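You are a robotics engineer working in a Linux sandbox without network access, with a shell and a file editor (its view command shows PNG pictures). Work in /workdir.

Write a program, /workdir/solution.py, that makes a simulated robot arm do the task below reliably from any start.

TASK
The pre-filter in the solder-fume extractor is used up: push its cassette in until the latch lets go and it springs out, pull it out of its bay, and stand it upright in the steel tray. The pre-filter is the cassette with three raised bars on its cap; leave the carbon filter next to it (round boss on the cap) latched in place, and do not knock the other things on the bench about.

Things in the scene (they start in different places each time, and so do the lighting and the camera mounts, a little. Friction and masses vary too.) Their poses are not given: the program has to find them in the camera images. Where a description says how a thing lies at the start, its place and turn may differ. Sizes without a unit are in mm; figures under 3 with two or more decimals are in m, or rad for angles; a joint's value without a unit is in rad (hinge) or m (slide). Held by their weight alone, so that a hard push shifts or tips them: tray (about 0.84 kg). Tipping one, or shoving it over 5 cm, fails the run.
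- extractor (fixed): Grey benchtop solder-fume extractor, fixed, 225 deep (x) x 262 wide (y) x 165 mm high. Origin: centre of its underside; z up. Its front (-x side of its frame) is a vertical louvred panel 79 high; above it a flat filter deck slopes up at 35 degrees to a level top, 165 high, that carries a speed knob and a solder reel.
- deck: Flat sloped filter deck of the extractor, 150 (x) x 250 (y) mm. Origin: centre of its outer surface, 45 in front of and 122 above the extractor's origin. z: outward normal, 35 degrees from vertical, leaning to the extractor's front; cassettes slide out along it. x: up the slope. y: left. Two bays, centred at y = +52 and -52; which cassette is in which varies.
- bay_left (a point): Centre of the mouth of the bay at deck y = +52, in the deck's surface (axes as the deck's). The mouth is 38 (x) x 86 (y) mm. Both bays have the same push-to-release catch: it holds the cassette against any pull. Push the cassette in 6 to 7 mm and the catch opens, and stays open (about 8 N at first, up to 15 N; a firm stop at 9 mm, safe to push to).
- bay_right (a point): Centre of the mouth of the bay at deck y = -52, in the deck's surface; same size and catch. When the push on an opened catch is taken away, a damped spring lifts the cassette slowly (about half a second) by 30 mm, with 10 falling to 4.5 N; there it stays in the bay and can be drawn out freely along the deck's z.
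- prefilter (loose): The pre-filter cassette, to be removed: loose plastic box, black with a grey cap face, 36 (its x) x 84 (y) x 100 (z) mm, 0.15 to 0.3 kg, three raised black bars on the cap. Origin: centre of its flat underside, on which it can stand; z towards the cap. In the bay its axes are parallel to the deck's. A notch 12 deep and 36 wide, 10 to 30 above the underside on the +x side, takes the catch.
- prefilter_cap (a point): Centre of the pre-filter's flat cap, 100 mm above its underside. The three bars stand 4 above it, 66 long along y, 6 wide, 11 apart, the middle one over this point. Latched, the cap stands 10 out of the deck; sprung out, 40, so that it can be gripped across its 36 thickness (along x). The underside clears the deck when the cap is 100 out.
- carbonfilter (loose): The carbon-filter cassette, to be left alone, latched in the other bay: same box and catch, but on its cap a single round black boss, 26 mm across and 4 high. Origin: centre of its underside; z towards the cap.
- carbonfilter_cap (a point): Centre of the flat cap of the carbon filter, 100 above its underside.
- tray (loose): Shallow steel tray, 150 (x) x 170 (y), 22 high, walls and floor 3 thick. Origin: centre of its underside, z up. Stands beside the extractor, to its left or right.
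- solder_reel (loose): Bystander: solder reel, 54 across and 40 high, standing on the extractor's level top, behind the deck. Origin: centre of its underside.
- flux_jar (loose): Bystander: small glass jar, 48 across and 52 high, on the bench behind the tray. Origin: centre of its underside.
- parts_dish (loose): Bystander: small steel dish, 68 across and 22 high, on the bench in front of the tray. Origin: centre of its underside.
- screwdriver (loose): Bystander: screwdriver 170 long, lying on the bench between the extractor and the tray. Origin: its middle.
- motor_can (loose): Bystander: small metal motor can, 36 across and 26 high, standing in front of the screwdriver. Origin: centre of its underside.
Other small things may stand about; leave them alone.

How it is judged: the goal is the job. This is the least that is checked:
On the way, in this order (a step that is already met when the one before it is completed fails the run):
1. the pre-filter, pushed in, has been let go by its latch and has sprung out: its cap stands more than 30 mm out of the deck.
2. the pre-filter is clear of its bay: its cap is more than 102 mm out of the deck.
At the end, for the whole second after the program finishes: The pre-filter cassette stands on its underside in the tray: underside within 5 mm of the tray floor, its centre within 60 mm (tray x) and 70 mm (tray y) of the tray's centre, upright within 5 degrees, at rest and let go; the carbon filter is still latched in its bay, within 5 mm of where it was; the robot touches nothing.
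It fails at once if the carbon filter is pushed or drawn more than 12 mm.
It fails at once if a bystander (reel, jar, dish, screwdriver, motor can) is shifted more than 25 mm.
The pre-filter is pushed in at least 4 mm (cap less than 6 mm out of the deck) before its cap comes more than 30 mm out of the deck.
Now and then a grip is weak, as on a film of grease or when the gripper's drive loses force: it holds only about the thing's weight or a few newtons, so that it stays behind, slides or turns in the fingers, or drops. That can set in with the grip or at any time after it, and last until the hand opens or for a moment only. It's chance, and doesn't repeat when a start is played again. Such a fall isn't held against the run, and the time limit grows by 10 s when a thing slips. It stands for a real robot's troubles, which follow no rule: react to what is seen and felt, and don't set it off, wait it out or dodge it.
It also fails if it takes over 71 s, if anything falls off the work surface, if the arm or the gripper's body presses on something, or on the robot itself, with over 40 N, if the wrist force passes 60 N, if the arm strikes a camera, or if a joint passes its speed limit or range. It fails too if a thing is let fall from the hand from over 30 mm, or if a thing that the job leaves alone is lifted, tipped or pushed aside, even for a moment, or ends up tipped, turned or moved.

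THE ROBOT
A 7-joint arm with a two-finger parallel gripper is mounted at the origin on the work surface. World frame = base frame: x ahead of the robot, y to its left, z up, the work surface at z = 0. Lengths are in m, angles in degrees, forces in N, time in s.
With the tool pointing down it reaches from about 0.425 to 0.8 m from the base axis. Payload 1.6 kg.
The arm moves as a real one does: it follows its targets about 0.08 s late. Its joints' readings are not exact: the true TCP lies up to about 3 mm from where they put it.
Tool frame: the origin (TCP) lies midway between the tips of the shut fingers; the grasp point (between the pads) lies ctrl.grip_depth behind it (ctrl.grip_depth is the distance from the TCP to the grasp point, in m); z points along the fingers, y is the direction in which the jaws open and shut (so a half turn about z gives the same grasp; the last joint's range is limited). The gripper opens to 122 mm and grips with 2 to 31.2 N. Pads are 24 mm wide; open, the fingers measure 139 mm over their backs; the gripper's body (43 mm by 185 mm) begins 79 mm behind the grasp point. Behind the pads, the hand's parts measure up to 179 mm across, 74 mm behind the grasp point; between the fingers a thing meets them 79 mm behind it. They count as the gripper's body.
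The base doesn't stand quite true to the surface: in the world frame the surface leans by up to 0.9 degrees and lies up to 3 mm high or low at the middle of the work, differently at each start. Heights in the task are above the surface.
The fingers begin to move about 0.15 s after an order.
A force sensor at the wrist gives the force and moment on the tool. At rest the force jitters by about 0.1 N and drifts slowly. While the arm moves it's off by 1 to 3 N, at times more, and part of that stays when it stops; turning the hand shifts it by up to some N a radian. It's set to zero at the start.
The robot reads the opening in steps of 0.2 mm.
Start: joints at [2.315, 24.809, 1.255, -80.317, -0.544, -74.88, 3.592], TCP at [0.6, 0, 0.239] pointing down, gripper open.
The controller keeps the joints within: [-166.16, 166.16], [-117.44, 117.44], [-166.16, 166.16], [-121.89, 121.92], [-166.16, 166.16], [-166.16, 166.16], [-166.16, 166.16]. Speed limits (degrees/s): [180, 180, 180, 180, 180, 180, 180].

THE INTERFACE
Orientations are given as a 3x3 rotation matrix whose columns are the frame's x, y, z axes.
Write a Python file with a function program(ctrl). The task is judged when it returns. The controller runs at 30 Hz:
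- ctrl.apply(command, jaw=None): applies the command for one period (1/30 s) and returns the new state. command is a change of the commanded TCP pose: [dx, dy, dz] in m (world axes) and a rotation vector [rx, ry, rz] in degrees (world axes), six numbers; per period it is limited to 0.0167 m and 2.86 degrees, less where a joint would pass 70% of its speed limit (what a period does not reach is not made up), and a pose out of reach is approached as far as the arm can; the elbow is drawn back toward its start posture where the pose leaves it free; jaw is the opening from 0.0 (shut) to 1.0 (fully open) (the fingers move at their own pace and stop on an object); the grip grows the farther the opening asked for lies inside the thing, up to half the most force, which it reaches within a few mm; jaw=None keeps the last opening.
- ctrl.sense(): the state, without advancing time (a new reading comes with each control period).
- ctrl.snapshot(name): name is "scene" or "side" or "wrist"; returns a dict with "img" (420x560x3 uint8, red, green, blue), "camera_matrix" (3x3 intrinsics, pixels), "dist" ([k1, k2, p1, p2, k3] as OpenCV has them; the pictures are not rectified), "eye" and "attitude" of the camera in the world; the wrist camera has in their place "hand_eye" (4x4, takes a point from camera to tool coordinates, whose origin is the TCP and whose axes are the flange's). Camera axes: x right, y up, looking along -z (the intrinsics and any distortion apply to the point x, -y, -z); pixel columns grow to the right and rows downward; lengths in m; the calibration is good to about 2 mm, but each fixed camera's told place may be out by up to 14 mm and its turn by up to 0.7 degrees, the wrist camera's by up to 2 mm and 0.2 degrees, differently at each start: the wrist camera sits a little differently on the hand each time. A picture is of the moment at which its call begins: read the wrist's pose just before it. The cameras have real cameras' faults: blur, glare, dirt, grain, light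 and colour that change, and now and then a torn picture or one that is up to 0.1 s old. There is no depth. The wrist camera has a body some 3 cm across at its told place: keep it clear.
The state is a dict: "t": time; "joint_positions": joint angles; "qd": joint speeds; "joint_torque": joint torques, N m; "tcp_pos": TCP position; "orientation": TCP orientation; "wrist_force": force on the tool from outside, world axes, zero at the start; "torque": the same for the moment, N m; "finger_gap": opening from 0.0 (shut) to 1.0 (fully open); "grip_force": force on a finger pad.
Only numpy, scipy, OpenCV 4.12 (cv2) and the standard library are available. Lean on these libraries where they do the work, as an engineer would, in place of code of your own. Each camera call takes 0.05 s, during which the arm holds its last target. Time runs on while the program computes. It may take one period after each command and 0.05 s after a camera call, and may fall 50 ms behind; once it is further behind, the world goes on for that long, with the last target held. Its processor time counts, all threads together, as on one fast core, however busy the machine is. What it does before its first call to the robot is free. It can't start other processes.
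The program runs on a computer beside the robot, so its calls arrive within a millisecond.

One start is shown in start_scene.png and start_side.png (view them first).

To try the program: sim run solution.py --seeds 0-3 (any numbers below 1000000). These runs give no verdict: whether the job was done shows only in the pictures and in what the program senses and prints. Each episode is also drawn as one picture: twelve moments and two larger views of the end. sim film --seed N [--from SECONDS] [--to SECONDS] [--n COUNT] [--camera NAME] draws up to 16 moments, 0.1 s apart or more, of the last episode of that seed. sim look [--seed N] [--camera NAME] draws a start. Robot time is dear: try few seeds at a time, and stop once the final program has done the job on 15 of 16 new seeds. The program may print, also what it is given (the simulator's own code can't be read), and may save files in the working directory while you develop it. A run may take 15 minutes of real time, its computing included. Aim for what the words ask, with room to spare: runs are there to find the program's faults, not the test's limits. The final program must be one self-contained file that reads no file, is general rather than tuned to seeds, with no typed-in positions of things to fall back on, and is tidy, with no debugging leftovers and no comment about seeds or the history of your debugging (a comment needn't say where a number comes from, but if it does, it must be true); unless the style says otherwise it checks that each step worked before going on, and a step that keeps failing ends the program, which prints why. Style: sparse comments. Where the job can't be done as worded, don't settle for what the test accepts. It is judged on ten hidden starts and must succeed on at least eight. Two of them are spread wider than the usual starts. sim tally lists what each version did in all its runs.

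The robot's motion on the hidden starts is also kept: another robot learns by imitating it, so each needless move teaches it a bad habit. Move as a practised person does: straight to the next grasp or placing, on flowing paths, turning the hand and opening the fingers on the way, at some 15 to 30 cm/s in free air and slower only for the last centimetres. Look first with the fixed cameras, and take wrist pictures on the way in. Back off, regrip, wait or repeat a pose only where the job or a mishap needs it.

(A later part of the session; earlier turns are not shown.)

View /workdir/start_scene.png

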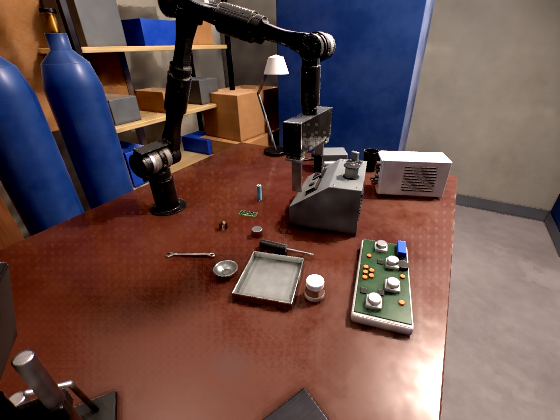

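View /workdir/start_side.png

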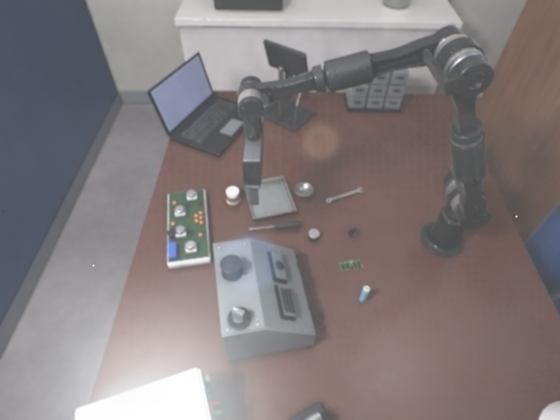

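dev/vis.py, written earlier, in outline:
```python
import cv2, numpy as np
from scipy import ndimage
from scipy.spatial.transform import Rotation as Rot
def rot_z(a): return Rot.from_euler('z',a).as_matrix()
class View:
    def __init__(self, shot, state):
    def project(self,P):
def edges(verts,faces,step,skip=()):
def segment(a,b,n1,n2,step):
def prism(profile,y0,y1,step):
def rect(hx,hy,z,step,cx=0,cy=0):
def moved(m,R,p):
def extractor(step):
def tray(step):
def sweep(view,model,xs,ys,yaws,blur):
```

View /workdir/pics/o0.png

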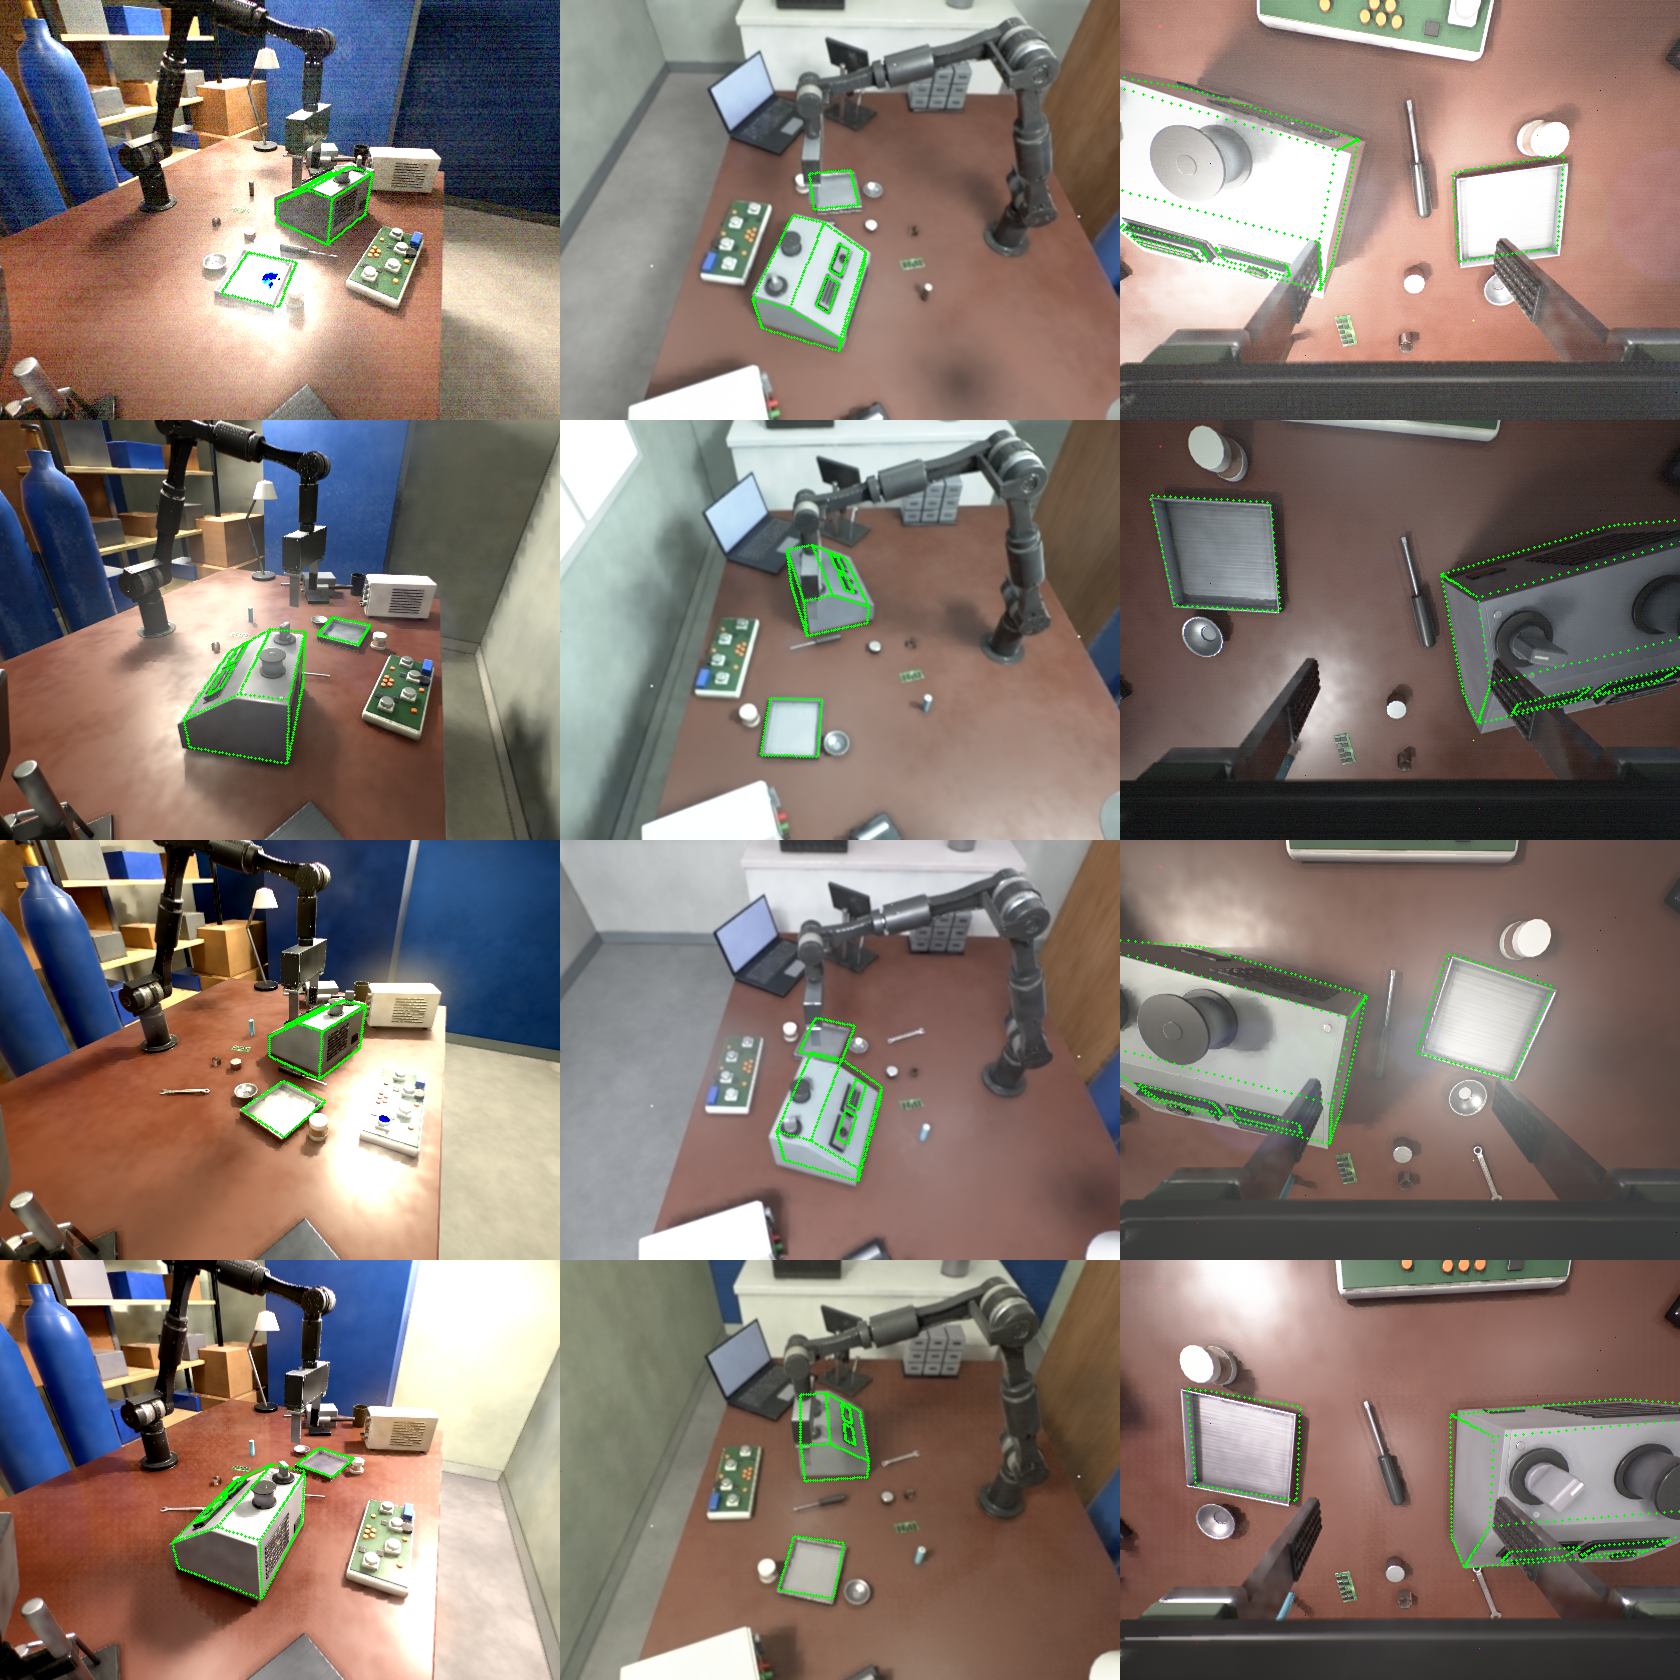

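```bash
cd /workdir; cat dev/vis.py > dev/probe.py; cat >> dev/probe.py <<'E'
import pickle,time
def program(ctrl):
    np.set_printoptions(precision=3,suppress=True)
    st=ctrl.sense(); log=[]; shots=[]
    def snap(n):
        s=ctrl.sense(); sh=ctrl.snapshot(n); shots.append((n,sh,s)); return View(sh,s)
    V=[snap(n) for n in ('scene','side','wrist')]
    xs,ys=np.arange(.42,.85,.012),np.arange(-.45,.45,.012); yaws=np.radians(np.arange(-45,46,5))
    tot=0
    for v in V:
        sc=sweep(v,extractor(.04),xs,ys,yaws,2.0 if v.fixed else 3.5)
        tot=tot+(ndimage.maximum_filter(sc,(1,3,3)) if v.fixed else sc)
    k=np.unravel_index(tot.argmax(),tot.shape)
    p=np.array([xs[k[1]],ys[k[2]],0]); a=yaws[k[0]]
    D=rot_z(a)@DECK_R; o=p+rot_z(a)@DECK_P
    print('t',ctrl.sense()['t'],p,a)
    cur=[st['tcp_pos'].copy(),st['orientation'].copy()]
    def go(P,R,T,jaw=None):
        p0,R0=cur; rv=Rot.from_matrix(R@R0.T).as_rotvec(); n=int(T*30)
        for i in range(1,n+1):
            s=i/n; s=s*s*(3-2*s)
            pi=p0+(P-p0)*s; Ri=Rot.from_rotvec(rv*s).as_matrix()@R0
            log.append((ctrl.apply(np.r_[pi-cur[0],Rot.from_matrix(Ri@cur[1].T).as_rotvec(degrees=True)],jaw),pi,Ri))
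            cur[:]=pi,Ri
        for i in range(8): log.append((ctrl.apply(np.zeros(6)),*cur))
        s=ctrl.sense(); print(round(s['t'],2),s['joint_positions'],s['tcp_pos']-P,Rot.from_matrix(s['orientation']@R.T).as_rotvec(degrees=True),s['wrist_force'])
    side=np.sign(p[1])
    z=-D[:,2]; x=-side*D[:,1]; R=np.c_[x,np.cross(z,x),z]
    go(o+D@[0,.052,.13],R,2.2,0.0); snap('wrist')
    go(o+D@[0,.052,.08],R,.7); snap('wrist')
    go(o+D@[0,-.052,.08],R,.9); snap('wrist')
    go(o+D@[0,-.052,.04],R,.7,.55); snap('wrist'); snap('side'); snap('scene')
    go(o+D@[0,-.052,.13],R,.9)
    pickle.dump((log,shots,p,a),open('/workdir/data/probe_%d.pkl'%(p[1]>0),'wb'))
E
sim run dev/probe.py --seeds 2-3
python3 - <<'E'
import pickle,cv2,numpy as np
for k in (0,1):
    log,shots,p,a=pickle.load(open(f'/workdir/data/probe_{k}.pkl','rb'))
    im=[cv2.resize(s[1]['img'][...,::-1],None,fx=1.6,fy=1.6,interpolation=cv2.INTER_CUBIC) for s in shots[3:7]]
    cv2.imwrite(f'/workdir/pics/p{k}.png',np.vstack([np.hstack(im[:2]),np.hstack(im[2:])]))
E
```

```text
seed 2: ran (8.59 s, 0.11 s of it while the program computed)
  peaks (forces smoothed over 0.04 s; joint_speed as a share of its limit): {'wrist_N': 0.94, 'joint_speed': 0.71}
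  printed:
    t 0.2583 [0.564 0.21  0.   ] -0.2617993877991494
    2.73 [  77.913   16.967  -34.392 -108.543  -28.077  -43.002  165.898] [ 0.005 -0.019  0.004] [-0.618  1.941  3.287] [-0.161 -0.345 -0.118]
    3.74 [  72.859   22.19   -33.822 -109.565  -27.214  -35.365  164.34 ] [ 0.008 -0.018  0.004] [-0.914  1.716  3.486] [-0.873 -0.684 -0.081]
    4.96 [  75.164   14.531  -41.735 -120.264  -31.875  -29.973  162.534] [ 0.008 -0.018  0.004] [-0.899  1.713  3.564] [-1.195 -0.592 -0.641]
    5.97 [  69.223   20.061  -40.526 -120.72   -29.516  -22.667  159.844] [ 0.009 -0.021  0.004] [-0.93   1.739  3.203] [-0.955 -0.135  0.03 ]
    7.29 [  88.403    9.63   -48.723 -118.476  -31.855  -39.202  164.172] [ 0.005 -0.015  0.002] [-1.043  1.876  3.904] [-1.265 -0.656  0.253]
seed 3: ran (8.62 s, 0.14 s of it while the program computed)
  peaks (forces smoothed over 0.04 s; joint_speed as a share of its limit): {'wrist_N': 1.34, 'joint_speed': 0.7}
  printed:
    t 0.2917 [ 0.54  -0.222  0.   ] 0.08726646259971647
    2.76 [ -13.626   -1.54   -19.802 -120.246   34.883  -37.847 -151.435] [ 0.    -0.003  0.004] [ 0.455 -0.053 -0.501] [-0.531 -0.067 -0.49 ]
    3.77 [ -12.721    5.242  -19.249 -120.67    43.888  -32.686 -159.223] [0.006 0.    0.004] [ 0.518 -0.12  -0.203] [-0.62  -0.123 -0.463]
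    4.99 [ -50.546    9.344    8.43  -115.027   41.056  -38.193 -165.882] [ 0.004 -0.     0.003] [ 0.659 -0.058 -0.424] [-1.057 -0.131 -1.183]
    6.01 [ -54.356   12.827   15.553 -116.195   41.343  -32.138 -165.901] [ 0.003 -0.004  0.003] [ 0.503 -0.095 -0.741] [-1.13  -0.047 -0.931]
    7.33 [ -57.775    4.      12.236 -114.541   38.108  -44.494 -163.561] [ 0.003 -0.003  0.003] [ 0.578 -0.045 -0.723] [-0.845 -0.531 -0.716]
seed 2 drawn, picture: /workdir/pics/film_28_2.png
seed 3 drawn, picture: /workdir/pics/film_28_3.png
2 run
```

View /workdir/pics/p0.png

View /workdir/pics/p1.png

View /workdir/pics/film_28_3.png

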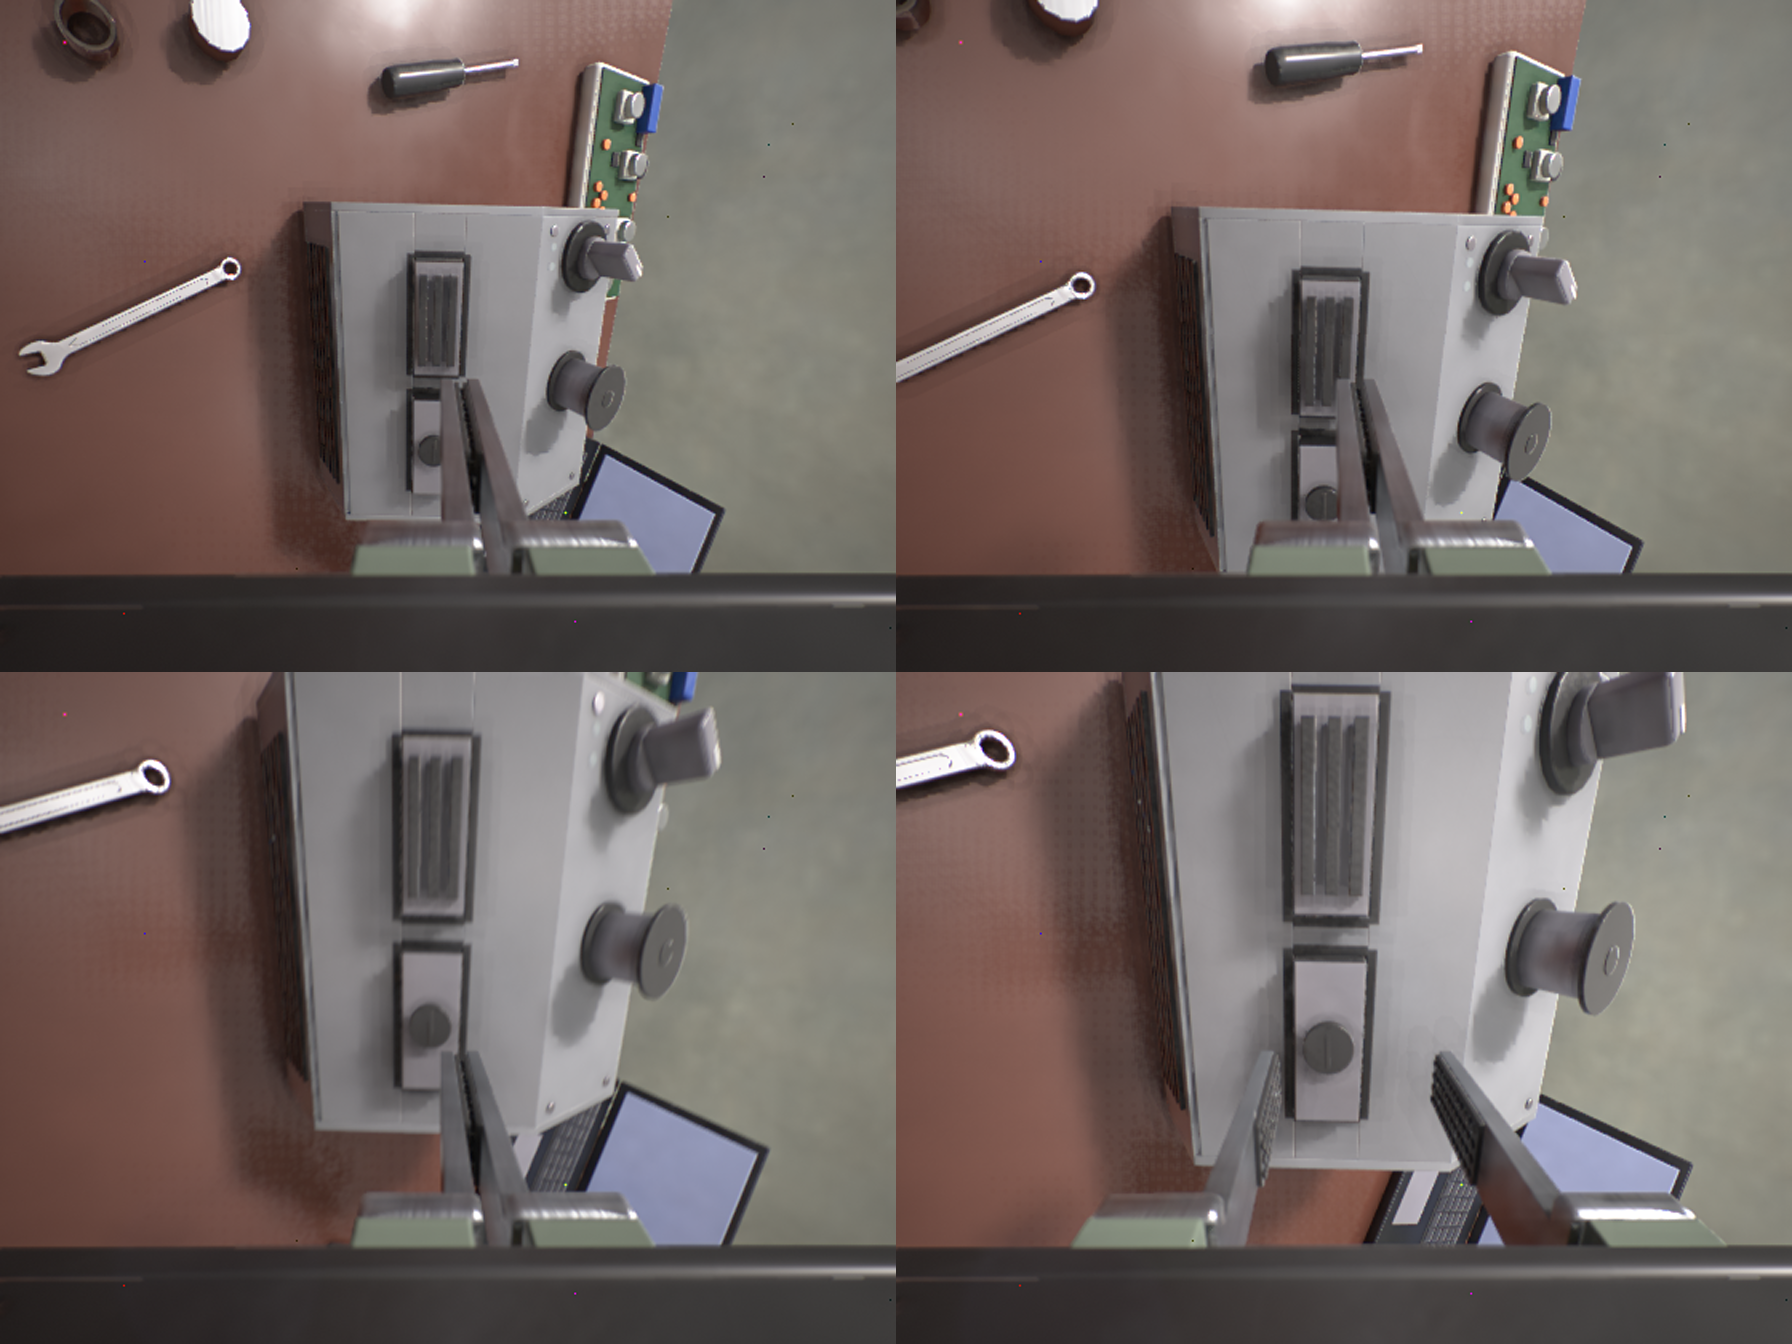

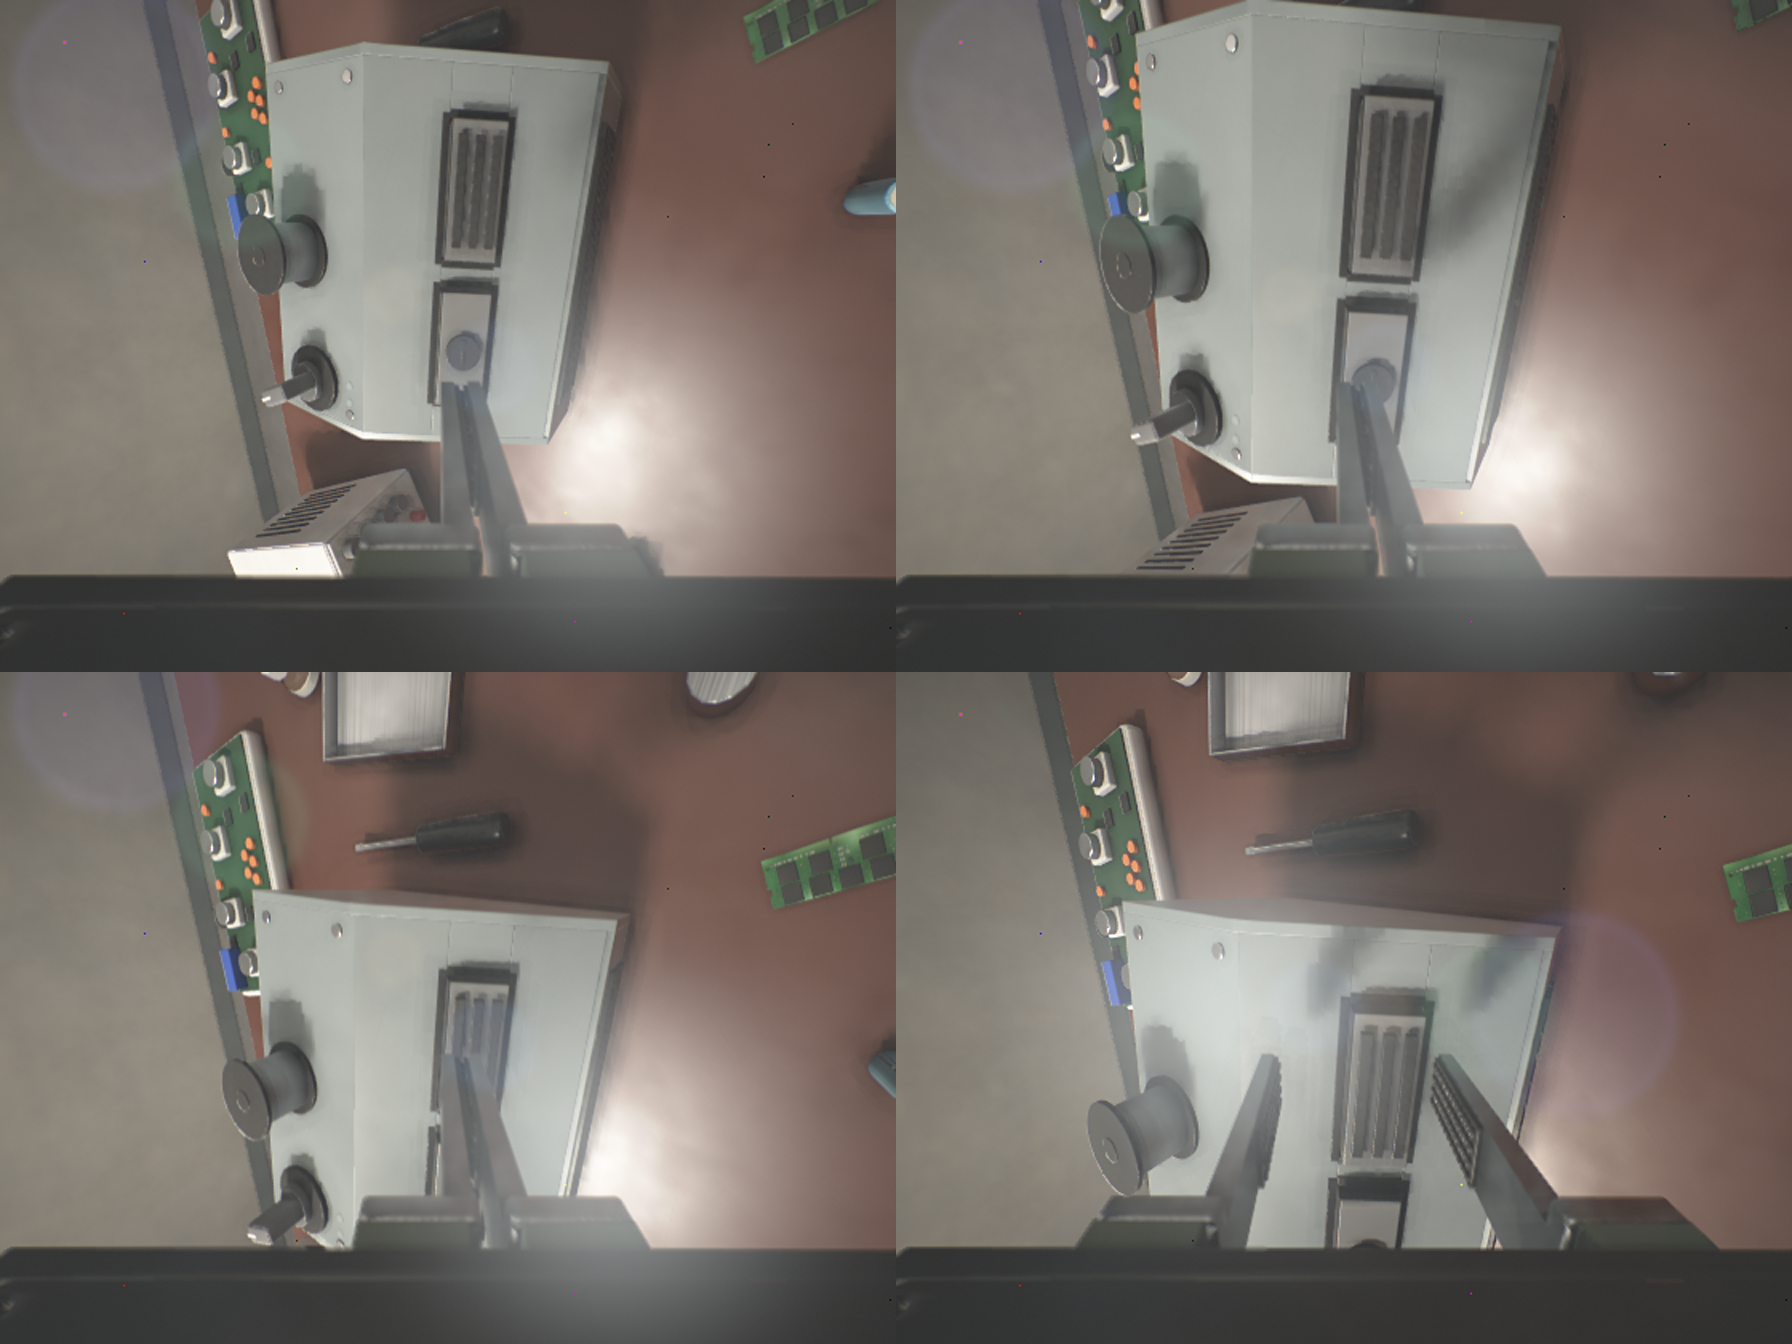

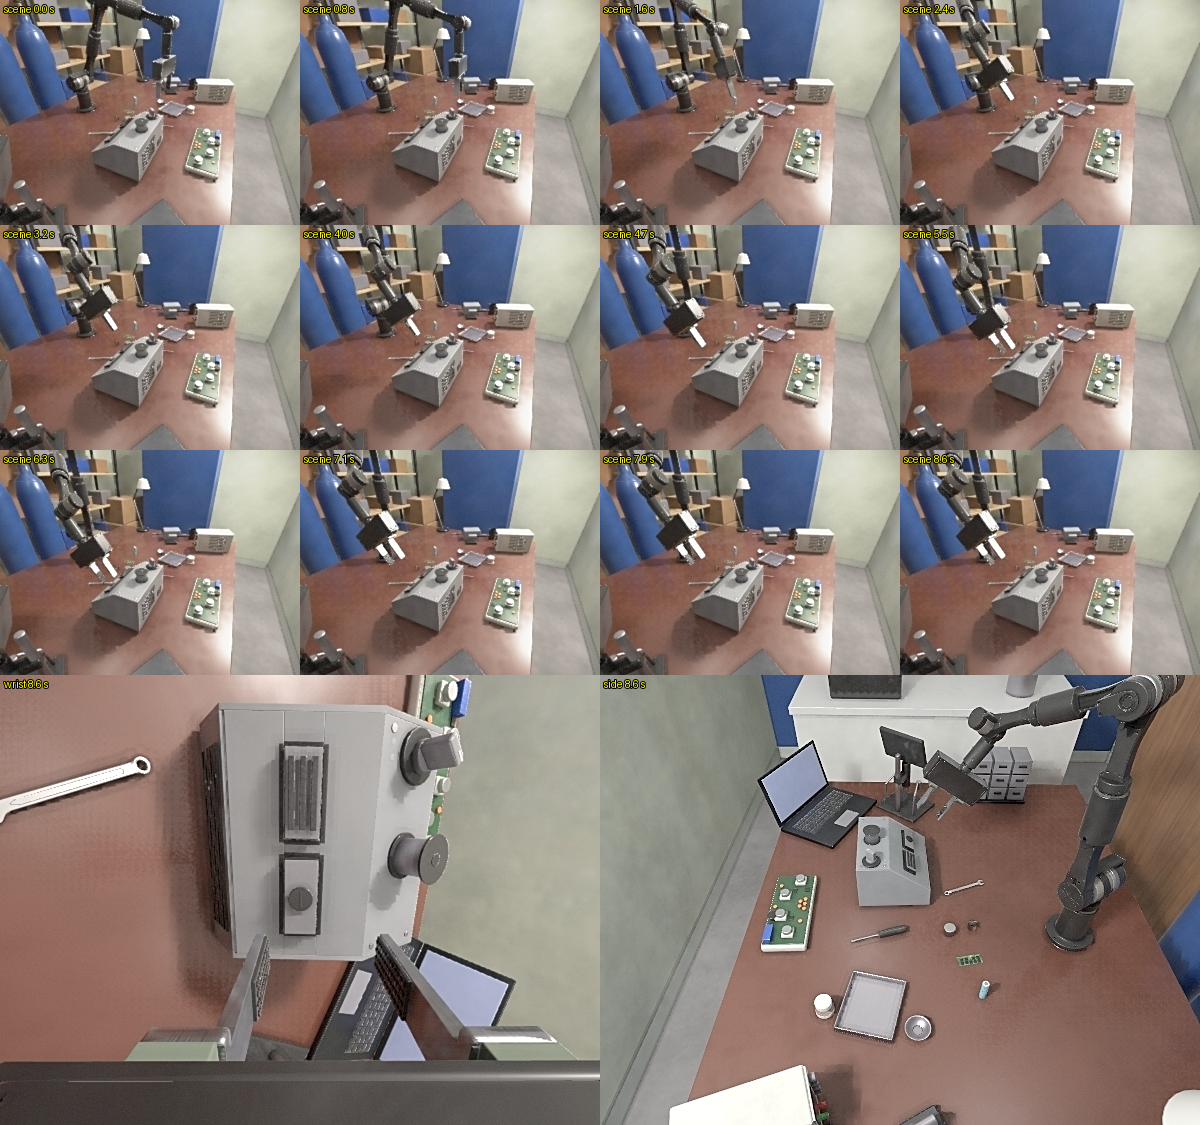

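```bash
cd /workdir; cat > dev/kin.py <<'E'
import pickle,numpy as np
from scipy.optimize import least_squares
from scipy.spatial.transform import Rotation as Rot
import itertools
np.set_printoptions(precision=4,suppress=True,linewidth=150)
S=[]
for k in (0,1):
    log,*_=pickle.load(open(f'data/probe_{k}.pkl','rb')); S+=[l[0] for l in log[::3]]
Q=np.radians([s['joint_positions'] for s in S]); P=np.array([s['tcp_pos'] for s in S]); R=np.array([s['orientation'] for s in S])
def chain(Q,sg):
    Rs=[];C=Rot.identity(len(Q))
    for i in range(7):
        C=C*Rot.from_euler('zy'[i%2],Q[:,i]*sg[i]); Rs.append(C.as_matrix())
    return Rs
best=[]
for sg in itertools.product((1,-1),repeat=7):
    Rs=chain(Q,sg); T=Rs[-1].transpose(0,2,1)@R
    best.append((T.std(0).sum(),sg,T.mean(0)))
best.sort(key=lambda x:x[0]); print(best[0],best[1][:2])
sg=best[0][1]; Rs=chain(Q,sg)
A=np.concatenate([np.tile(np.eye(3)[:,2:],(len(Q),1,1)),Rs[0][:,:,:1],Rs[1][:,:,[0,2]],Rs[2][:,:,:2],Rs[3][:,:,[0,2]],Rs[4][:,:,:2],Rs[5][:,:,[0,2]],Rs[6][:,:,:2]],2)
x,res,*_=np.linalg.lstsq(A.reshape(-1,A.shape[2]),P.ravel(),rcond=None); print(x,np.abs(A@x-P).max())
log,*_=pickle.load(open(f'data/probe_0.pkl','rb'))
for s,p,Rc in log[::4]: print(round(s['t'],2),(s['tcp_pos']-p)*1000,s['joint_positions'].round(0),s['wrist_force'].round(2),round(s['finger_gap'],3),round(s['grip_force'],1))
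E
python3 dev/kin.py
```

```text
(np.float64(1.7619198805462926e-15), (1, 1, 1, -1, 1, -1, 1), array([[-1., -0.,  0.],
       [ 0., -1., -0.],
       [ 0.,  0.,  1.]])) (np.float64(1.6315207697251979), (1, -1, 1, -1, 1, -1, 1))
[ 0.2945  0.0552 -0.039   0.5055  0.0061 -0.0141  0.1086  0.4212 -0.021  -0.0219  0.016   0.3296  0.0023 -0.0012] 0.02583843009163278
0.33 [0.0889 0.1505 0.1397] [  2.  25.   1. -81.  -0. -75.   4.] [-0.35 -0.02 -0.14] 1.001 0.0
0.46 [3.2495 1.7508 1.6248] [  2.  25.   1. -81.  -1. -74.   3.] [-0.28 -1.22 -0.28] 0.994 0.0
0.59 [5.48   3.3114 2.7672] [  2.  24.   1. -82.  -1. -73.   1.] [-0.43  1.01 -0.43] 0.825 0.0
0.72 [6.9273 5.0967 3.1184] [  2.  22.   1. -85.  -2. -71.  -3.] [-0.06  1.43 -0.44] 0.614 0.0
0.86 [7.3836 6.8872 3.4477] [  2.  20.   1. -89.  -4. -68.  -8.] [ 0.69  2.3  -0.66] 0.4 0.0
0.99 [7.2706 8.7931 3.6558] [  2.  17.   1. -93.  -5. -64. -14.] [ 0.49  1.04 -0.71] 0.185 0.0
1.12 [7.8163 8.9689 3.9756] [  1.  14.   1. -98.  -6. -60. -22.] [-0.09 -0.1  -2.04] 0.019 0.0
1.26 [8.2456 9.2925 4.2646] [  -0.   10.    0. -102.   -7.  -55.  -30.] [-0.36 -1.61 -0.49] 0.004 0.0
1.39 [8.4606 8.874  4.6156] [  -2.    7.   -0. -107.   -7.  -49.  -41.] [-1.47 -0.09  1.25] 0.004 0.0
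1.52 [8.304  8.6839 4.7588] [  -3.    4.   -2. -112.   -6.  -44.  -53.] [-1.39 -1.72 -0.91] 0.004 0.0
1.66 [7.9368 8.4168 4.8126] [  -5.    1.   -3. -115.   -2.  -40.  -67.] [-1.28  0.77  0.24] 0.004 0.0
1.79 [7.4648 8.0433 4.811 ] [  -7.   -1.   -6. -118.    4.  -36.  -84.] [ 0.38 -1.54  0.03] 0.004 0.0
1.93 [7.3931 7.5368 4.8623] [  -9.   -2.   -9. -119.   11.  -35. -100.] [ 0.21 -1.31 -1.32] 0.004 0.0
2.06 [6.6608 5.7257 4.9864] [ -10.   -2.  -13. -120.   19.  -34. -117.] [-2.56  0.49 -0.07] 0.004 0.0
2.19 [4.3888 1.8455 5.2047] [ -11.   -2.  -16. -120.   26.  -35. -132.] [-1.05  0.54 -1.97] 0.004 0.0
2.33 [ 1.4341 -2.4421  6.7183] [ -13.   -2.  -18. -120.   31.  -36. -143.] [ 0.13 -0.86 -0.38] 0.004 0.0
2.46 [-0.6638 -3.2184  6.4053] [ -13.   -2.  -20. -120.   34.  -38. -150.] [-1.3  -0.44  0.11] 0.004 0.0
2.59 [-0.982  -3.7157  6.0471] [ -14.   -2.  -20. -120.   35.  -38. -151.] [-0.3  -0.35 -1.21] 0.004 0.0
2.73 [ 0.0641 -2.655   4.1668] [ -14.   -2.  -20. -120.   35.  -38. -151.] [-0.3  -0.3  -0.82] 0.004 0.0
2.91 [-0.4075 -3.2277  4.2856] [ -14.   -1.  -20. -120.   35.  -38. -151.] [-1.2  -0.25 -1.18] 0.004 0.0
3.04 [-1.0148 -4.2655  7.7157] [ -14.   -0.  -20. -120.   36.  -37. -152.] [-1.48 -0.98 -0.43] 0.004 0.0
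3.17 [ 0.5485 -4.1508 10.2225] [ -13.    1.  -20. -120.   38.  -36. -154.] [-1.06  0.95 -1.27] 0.004 0.0
3.31 [ 4.0776 -1.4803 10.8019] [ -13.    3.  -19. -120.   41.  -34. -156.] [-0.29 -1.26 -0.38] 0.004 0.0
3.44 [6.1141 1.0257 8.0441] [ -13.    5.  -19. -120.   43.  -33. -158.] [-1.43  0.13 -0.56] 0.004 0.0
3.58 [6.3457 0.524  4.2376] [ -13.    5.  -19. -121.   44.  -33. -159.] [-1.16  0.29 -0.6 ] 0.004 0.0
3.71 [6.0637 0.8951 3.7848] [ -13.    5.  -19. -121.   44.  -33. -159.] [-0.92 -0.01 -0.84] 0.004 0.0
3.89 [5.0101 1.3068 3.4444] [ -13.    5.  -19. -121.   44.  -33. -159.] [-0.7   0.39 -0.67] 0.004 0.0
4.03 [0.9591 7.2661 0.7242] [ -14.    6.  -19. -121.   44.  -33. -160.] [-0.7   0.01 -1.23] 0.004 0.0
4.16 [0.4316 8.2023 1.4166] [ -17.    7.  -19. -119.   46.  -35. -163.] [ 0.95  0.41 -0.92] 0.004 0.0
4.29 [0.0305 8.7905 1.2922] [ -23.    8.  -15. -118.   46.  -36. -165.] [0.68 0.04 0.12] 0.004 0.0
4.42 [-0.0943  7.7551  1.1755] [ -35.    8.   -6. -117.   44.  -37. -166.] [-0.39  0.11 -0.47] 0.004 0.0
4.56 [-0.3174  4.2709  1.2363] [ -44.    9.    3. -116.   42.  -38. -166.] [-0.8   0.37 -0.91] 0.004 0.0
4.69 [-2.0396 -3.8528  1.2523] [ -50.    9.    7. -115.   41.  -38. -166.] [ 0.09 -0.41  0.08] 0.004 0.0
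4.83 [-3.5075 -9.7176  1.4478] [ -51.    9.    8. -115.   41.  -38. -166.] [-1.34  0.13 -1.19] 0.004 0.0
4.96 [ 2.9806 -2.1032  2.4012] [ -51.    9.    8. -115.   41.  -38. -166.] [-0.75 -0.39 -1.37] 0.004 0.0
5.14 [ 2.2985 -1.814   4.5974] [ -51.    9.    8. -115.   41.  -38. -166.] [-0.74 -0.04 -0.29] 0.004 0.0
5.28 [ 1.595  -4.2886  8.5809] [ -51.   10.    9. -115.   41.  -37. -166.] [-0.86 -0.38 -1.08] 0.08 0.0
5.41 [ 2.9217 -3.6475 10.3237] [ -52.   11.   12. -115.   41.  -36. -166.] [-0.67 -0.34  0.24] 0.283 0.0
5.54 [ 3.6158 -0.9627  8.6183] [ -53.   12.   14. -116.   41.  -34. -166.] [ 0.29 -0.09 -2.04] 0.493 0.0
5.67 [4.5631 0.085  6.1795] [ -54.   12.   15. -116.   41.  -33. -166.] [-0.42  0.08  0.02] 0.546 0.0
5.81 [ 4.4411 -1.6098  3.5415] [ -54.   13.   16. -116.   41.  -32. -166.] [-0.46 -0.24 -0.66] 0.55 0.0
5.94 [ 3.7509 -2.8272  3.4761] [ -54.   13.   16. -116.   41.  -32. -166.] [-0.55  0.22 -0.83] 0.55 0.0
6.22 [ 3.1331 -4.1506  2.006 ] [ -54.   13.   15. -116.   41.  -32. -166.] [-0.99  0.26 -0.53] 0.55 0.0
6.36 [ 6.3703 -1.7912 -4.9656] [ -55.   13.   15. -116.   41.  -33. -166.] [-0.5   1.1  -2.01] 0.55 0.0
6.49 [ 9.2228  1.4602 -7.2722] [ -55.   11.   15. -116.   41.  -35. -165.] [-0.83 -0.35 -0.97] 0.55 0.0
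6.62 [ 8.4014  2.2621 -8.68  ] [ -56.    9.   15. -116.   40.  -37. -165.] [-0.29  1.43 -0.02] 0.55 0.0
6.76 [ 7.9041  1.7225 -7.8161] [ -56.    7.   14. -116.   39.  -40. -164.] [ 0.44  0.99 -0.26] 0.55 0.0
6.89 [ 6.6358  1.4368 -5.6351] [ -57.    5.   13. -115.   39.  -42. -164.] [-0.63 -0.36 -2.08] 0.55 0.0
7.03 [ 4.716  -0.3639 -0.8226] [ -58.    4.   13. -115.   38.  -44. -164.] [ 0.26 -1.18 -0.62] 0.55 0.0
7.16 [ 2.3478 -2.7119  2.4741] [ -58.    4.   12. -115.   38.  -44. -164.] [-0.73 -0.41 -0.89] 0.55 0.0
7.29 [ 2.4945 -2.9356  2.8018] [ -58.    4.   12. -115.   38.  -44. -164.] [-0.85 -0.54 -0.79] 0.55 0.0
```

```bash
cd /workdir; sed -i 's/Rs\[0\]\[:,:,:1\]/Rs[0][:,:,:2]/; s/np.eye(3)\[:,2:\]/np.eye(3)/; /^for s,p,Rc/d' dev/kin.py; python3 dev/kin.py
```

```text
(np.float64(1.7619198805462926e-15), (1, 1, 1, -1, 1, -1, 1), array([[-1., -0.,  0.],
       [ 0., -1., -0.],
       [ 0.,  0.,  1.]])) (np.float64(1.6315207697251979), (1, -1, 1, -1, 1, -1, 1))
[-0.      0.      0.204   0.      0.0647 -0.      0.4919  0.     -0.063  -0.      0.4052  0.     -0.0347 -0.      0.3057 -0.     -0.    ] 1.4988010832439613e-15
```

```bash
cd /workdir; cat > dev/arm.py <<'E'
import numpy as np
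from scipy.spatial.transform import Rotation as Rot
SG=np.array([1,1,1,-1,1,-1,1]); OFF=np.array([[0,0,.204],[0,.0647,0],[0,0,.4919],[0,-.063,0],[0,0,.4052],[0,-.0347,0],[0,0,.3057]])
Q0=np.radians([2.315,24.809,1.255,-80.317,-0.544,-74.88,3.592]); LIM=np.radians([166.16,117.44,166.16,121.9,166.16,166.16,166.16])
def fk(q):
    R=np.eye(3);p=np.zeros(3);ax=[];o=[]
    for i in range(7):
        p=p+R@OFF[i]; c,s=np.cos(q[i]*SG[i]),np.sin(q[i]*SG[i])
        ax.append(R[:,2-i%2]*SG[i]);o.append(p)
        R=R@(np.array([[c,-s,0],[s,c,0],[0,0,1]]) if i%2==0 else np.array([[c,0,s],[0,1,0],[-s,0,c]]))
    ax=np.array(ax);J=np.vstack([np.cross(ax,p-np.array(o)).T,ax.T])
    return p,R@np.diag([-1,-1,1]),J
def step(q,P,R,k=0.03):
    for it in range(3):
        p,r,J=fk(q); e=np.r_[P-p,Rot.from_matrix(R@r.T).as_rotvec()]
        Ji=J.T@np.linalg.inv(J@J.T+1e-5*np.eye(6)); q=q+Ji@e
        if it==0:q=q+(np.eye(7)-Ji@J)@(Q0-q)*k
    return q
def go(q,P,R,n=30):
    p0,R0,_=fk(q); rv=Rot.from_matrix(R@R0.T).as_rotvec(); out=[]
    for s in np.arange(1,n+1)/n:
        q=step(q,p0+(P-p0)*s,Rot.from_rotvec(rv*s).as_matrix()@R0); out.append(q)
    return np.array(out)
E
cat > dev/t2.py <<'E'
import sys,pickle; sys.path.insert(0,'dev')
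from arm import *; from vis import DECK_R,DECK_P,rot_z
np.set_printoptions(precision=0,suppress=True,linewidth=150)
log,*_=pickle.load(open(f'data/probe_0.pkl','rb'))
for k in (0,.01,.03,.1):
    q=Q0
    for s,p,R in log[:70]: q=step(q,s['tcp_pos'],s['orientation'],k)
    print(k,np.degrees(q),s['joint_positions'])
for x,y,a in [(.54,.2,18),(.54,.2,0),(.54,.2,-18),(.54,-.2,-18),(.54,-.2,0),(.54,-.2,18),(.58,.22,0),(.58,-.22,0),(.61,.22,15)]:
  for b in (-1,1):
    side=np.sign(y); D=rot_z(np.radians(a))@DECK_R; o=np.array([x,y,0])+rot_z(np.radians(a))@DECK_P+D[:,1]*.052*b*side
    txt=''
    for th in (-30,-15,0,15,30):
        z=-D[:,2]; xx=side*D[:,1]; R=np.c_[xx,np.cross(z,xx),z]; R=Rot.from_rotvec(-D[:,0]*side*np.radians(th)).as_matrix()@R
        qs=go(Q0,o+D[:,2]*.08,R,50); q2=go(qs[-1],o+D[:,2]*.003,R,20); al=np.degrees(np.vstack([qs,q2]))
        w=min(np.linalg.norm(o+D[:,2]*h-.3057*R[:,2]-[0,0,.204]) for h in (0,.04,.08))
        txt+=' | %d: w %.3f q4 %.0f q6 %.0f q7 %4.0f'%(th,w,al[:,3].min(),al[:,5].max(),al[-1,6])
    print(x,y,a,'in ' if b<0 else 'out',txt)
E
python3 dev/t2.py
```

```text
0 [ -15.   -2.  -18. -120.   35.  -38. -152.] [ -14.   -2.  -20. -120.   35.  -38. -151.]
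0.01 [ -13.   -2.  -21. -120.   35.  -38. -151.] [ -14.   -2.  -20. -120.   35.  -38. -151.]
0.03 [ -10.   -1.  -23. -120.   35.  -38. -151.] [ -14.   -2.  -20. -120.   35.  -38. -151.]
0.1 [  -9.   -1.  -24. -120.   35.  -38. -151.] [ -14.   -2.  -20. -120.   35.  -38. -151.]
0.54 0.2 18 in   | -30: w 0.429 q4 -121 q6 -38 q7 -172 | -15: w 0.402 q4 -125 q6 -23 q7 -159 | 0: w 0.389 q4 -131 q6 -3 q7  -73 | 15: w 0.391 q4 -135 q6 -21 q7    5 | 30: w 0.408 q4 -133 q6 -43 q7    9
0.54 0.2 18 out  | -30: w 0.396 q4 -126 q6 -32 q7 -171 | -15: w 0.387 q4 -128 q6 -12 q7 -141 | 0: w 0.395 q4 -134 q6 -7 q7    3 | 15: w 0.417 q4 -132 q6 -32 q7    6 | 30: w 0.450 q4 -127 q6 -53 q7    9
0.54 0.2 0 in   | -30: w 0.359 q4 -130 q6 -26 q7 -174 | -15: w 0.365 q4 -133 q6 -3 q7 -109 | 0: w 0.388 q4 -135 q6 -15 q7   11 | 15: w 0.425 q4 -130 q6 -38 q7   10 | 30: w 0.468 q4 -124 q6 -57 q7   11
0.54 0.2 0 out  | -30: w 0.372 q4 -129 q6 -16 q7 -173 | -15: w 0.398 q4 -134 q6 6 q7   -6 | 0: w 0.438 q4 -129 q6 -26 q7   13 | 15: w 0.488 q4 -121 q6 -47 q7   11 | 30: w 0.541 q4 -112 q6 -66 q7   11
0.54 0.2 -18 in   | -30: w 0.324 q4 -136 q6 -2 q7 -182 | -15: w 0.365 q4 -139 q6 -12 q7   52 | 0: w 0.418 q4 -131 q6 -33 q7   22 | 15: w 0.479 q4 -122 q6 -53 q7   17 | 30: w 0.540 q4 -112 q6 -70 q7   15
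0.54 0.2 -18 out  | -30: w 0.384 q4 -140 q6 -2 q7   81 | -15: w 0.437 q4 -128 q6 -19 q7   39 | 0: w 0.499 q4 -119 q6 -41 q7   21 | 15: w 0.566 q4 -108 q6 -60 q7   16 | 30: w 0.631 q4 -96 q6 -73 q7   13
0.54 -0.2 -18 in   | -30: w 0.429 q4 -122 q6 -18 q7  140 | -15: w 0.402 q4 -126 q6 -8 q7  122 | 0: w 0.389 q4 -128 q6 -5 q7   89 | 15: w 0.391 q4 -124 q6 -23 q7   20 | 30: w 0.408 q4 -121 q6 -46 q7    4
0.54 -0.2 -18 out  | -30: w 0.396 q4 -126 q6 -7 q7  118 | -15: w 0.387 q4 -127 q6 -3 q7   95 | 0: w 0.395 q4 -124 q6 -11 q7   41 | 15: w 0.417 q4 -119 q6 -35 q7   10 | 30: w 0.450 q4 -114 q6 -55 q7    2
0.54 -0.2 0 in   | -30: w 0.359 q4 -135 q6 -23 q7  195 | -15: w 0.365 q4 -133 q6 3 q7  113 | 0: w 0.388 q4 -125 q6 -18 q7   18 | 15: w 0.425 q4 -119 q6 -41 q7    3 | 30: w 0.468 q4 -112 q6 -60 q7   -1
0.54 -0.2 0 out  | -30: w 0.372 q4 -127 q6 5 q7   71 | -15: w 0.398 q4 -124 q6 -4 q7   38 | 0: w 0.438 q4 -117 q6 -29 q7    5 | 15: w 0.488 q4 -109 q6 -50 q7    0 | 30: w 0.541 q4 -101 q6 -67 q7   -1
0.54 -0.2 18 in   | -30: w 0.324 q4 -143 q6 -3 q7  213 | -15: w 0.365 q4 -128 q6 -12 q7   -8 | 0: w 0.418 q4 -120 q6 -36 q7   -7 | 15: w 0.479 q4 -111 q6 -56 q7   -8 | 30: w 0.540 q4 -102 q6 -72 q7   -7
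0.54 -0.2 18 out  | -30: w 0.384 q4 -129 q6 10 q7   26 | -15: w 0.437 q4 -117 q6 -21 q7  -13 | 0: w 0.499 q4 -108 q6 -43 q7   -8 | 15: w 0.566 q4 -98 q6 -62 q7   -6 | 30: w 0.631 q4 -87 q6 -74 q7   -3
0.58 0.22 0 in   | -30: w 0.393 q4 -126 q6 -24 q7 -168 | -15: w 0.401 q4 -129 q6 -2 q7  -75 | 0: w 0.426 q4 -129 q6 -16 q7    5 | 15: w 0.463 q4 -124 q6 -39 q7    6 | 30: w 0.507 q4 -117 q6 -58 q7    7
0.58 0.22 0 out  | -30: w 0.410 q4 -126 q6 -10 q7 -165 | -15: w 0.436 q4 -127 q6 1 q7  -16 | 0: w 0.477 q4 -122 q6 -26 q7    7 | 15: w 0.526 q4 -115 q6 -48 q7    7 | 30: w 0.578 q4 -106 q6 -66 q7    7
0.58 -0.22 0 in   | -30: w 0.393 q4 -125 q6 -1 q7   87 | -15: w 0.401 q4 -124 q6 -3 q7   70 | 0: w 0.426 q4 -119 q6 -19 q7   21 | 15: w 0.463 q4 -113 q6 -41 q7    7 | 30: w 0.507 q4 -107 q6 -60 q7    2
0.58 -0.22 0 out  | -30: w 0.410 q4 -121 q6 3 q7   63 | -15: w 0.436 q4 -118 q6 -7 q7   37 | 0: w 0.477 q4 -111 q6 -29 q7   10 | 15: w 0.526 q4 -103 q6 -50 q7    4 | 30: w 0.578 q4 -95 q6 -67 q7    3
0.61 0.22 15 in   | -30: w 0.475 q4 -116 q6 -34 q7 -160 | -15: w 0.453 q4 -120 q6 -15 q7 -132 | 0: w 0.446 q4 -125 q6 -6 q7  -53 | 15: w 0.454 q4 -125 q6 -23 q7   -4 | 30: w 0.477 q4 -122 q6 -44 q7    2
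0.61 0.22 15 out  | -30: w 0.453 q4 -120 q6 -24 q7 -156 | -15: w 0.448 q4 -123 q6 -7 q7  -92 | 0: w 0.459 q4 -124 q6 -11 q7  -17 | 15: w 0.484 q4 -121 q6 -34 q7   -1 | 30: w 0.520 q4 -116 q6 -54 q7    3
```

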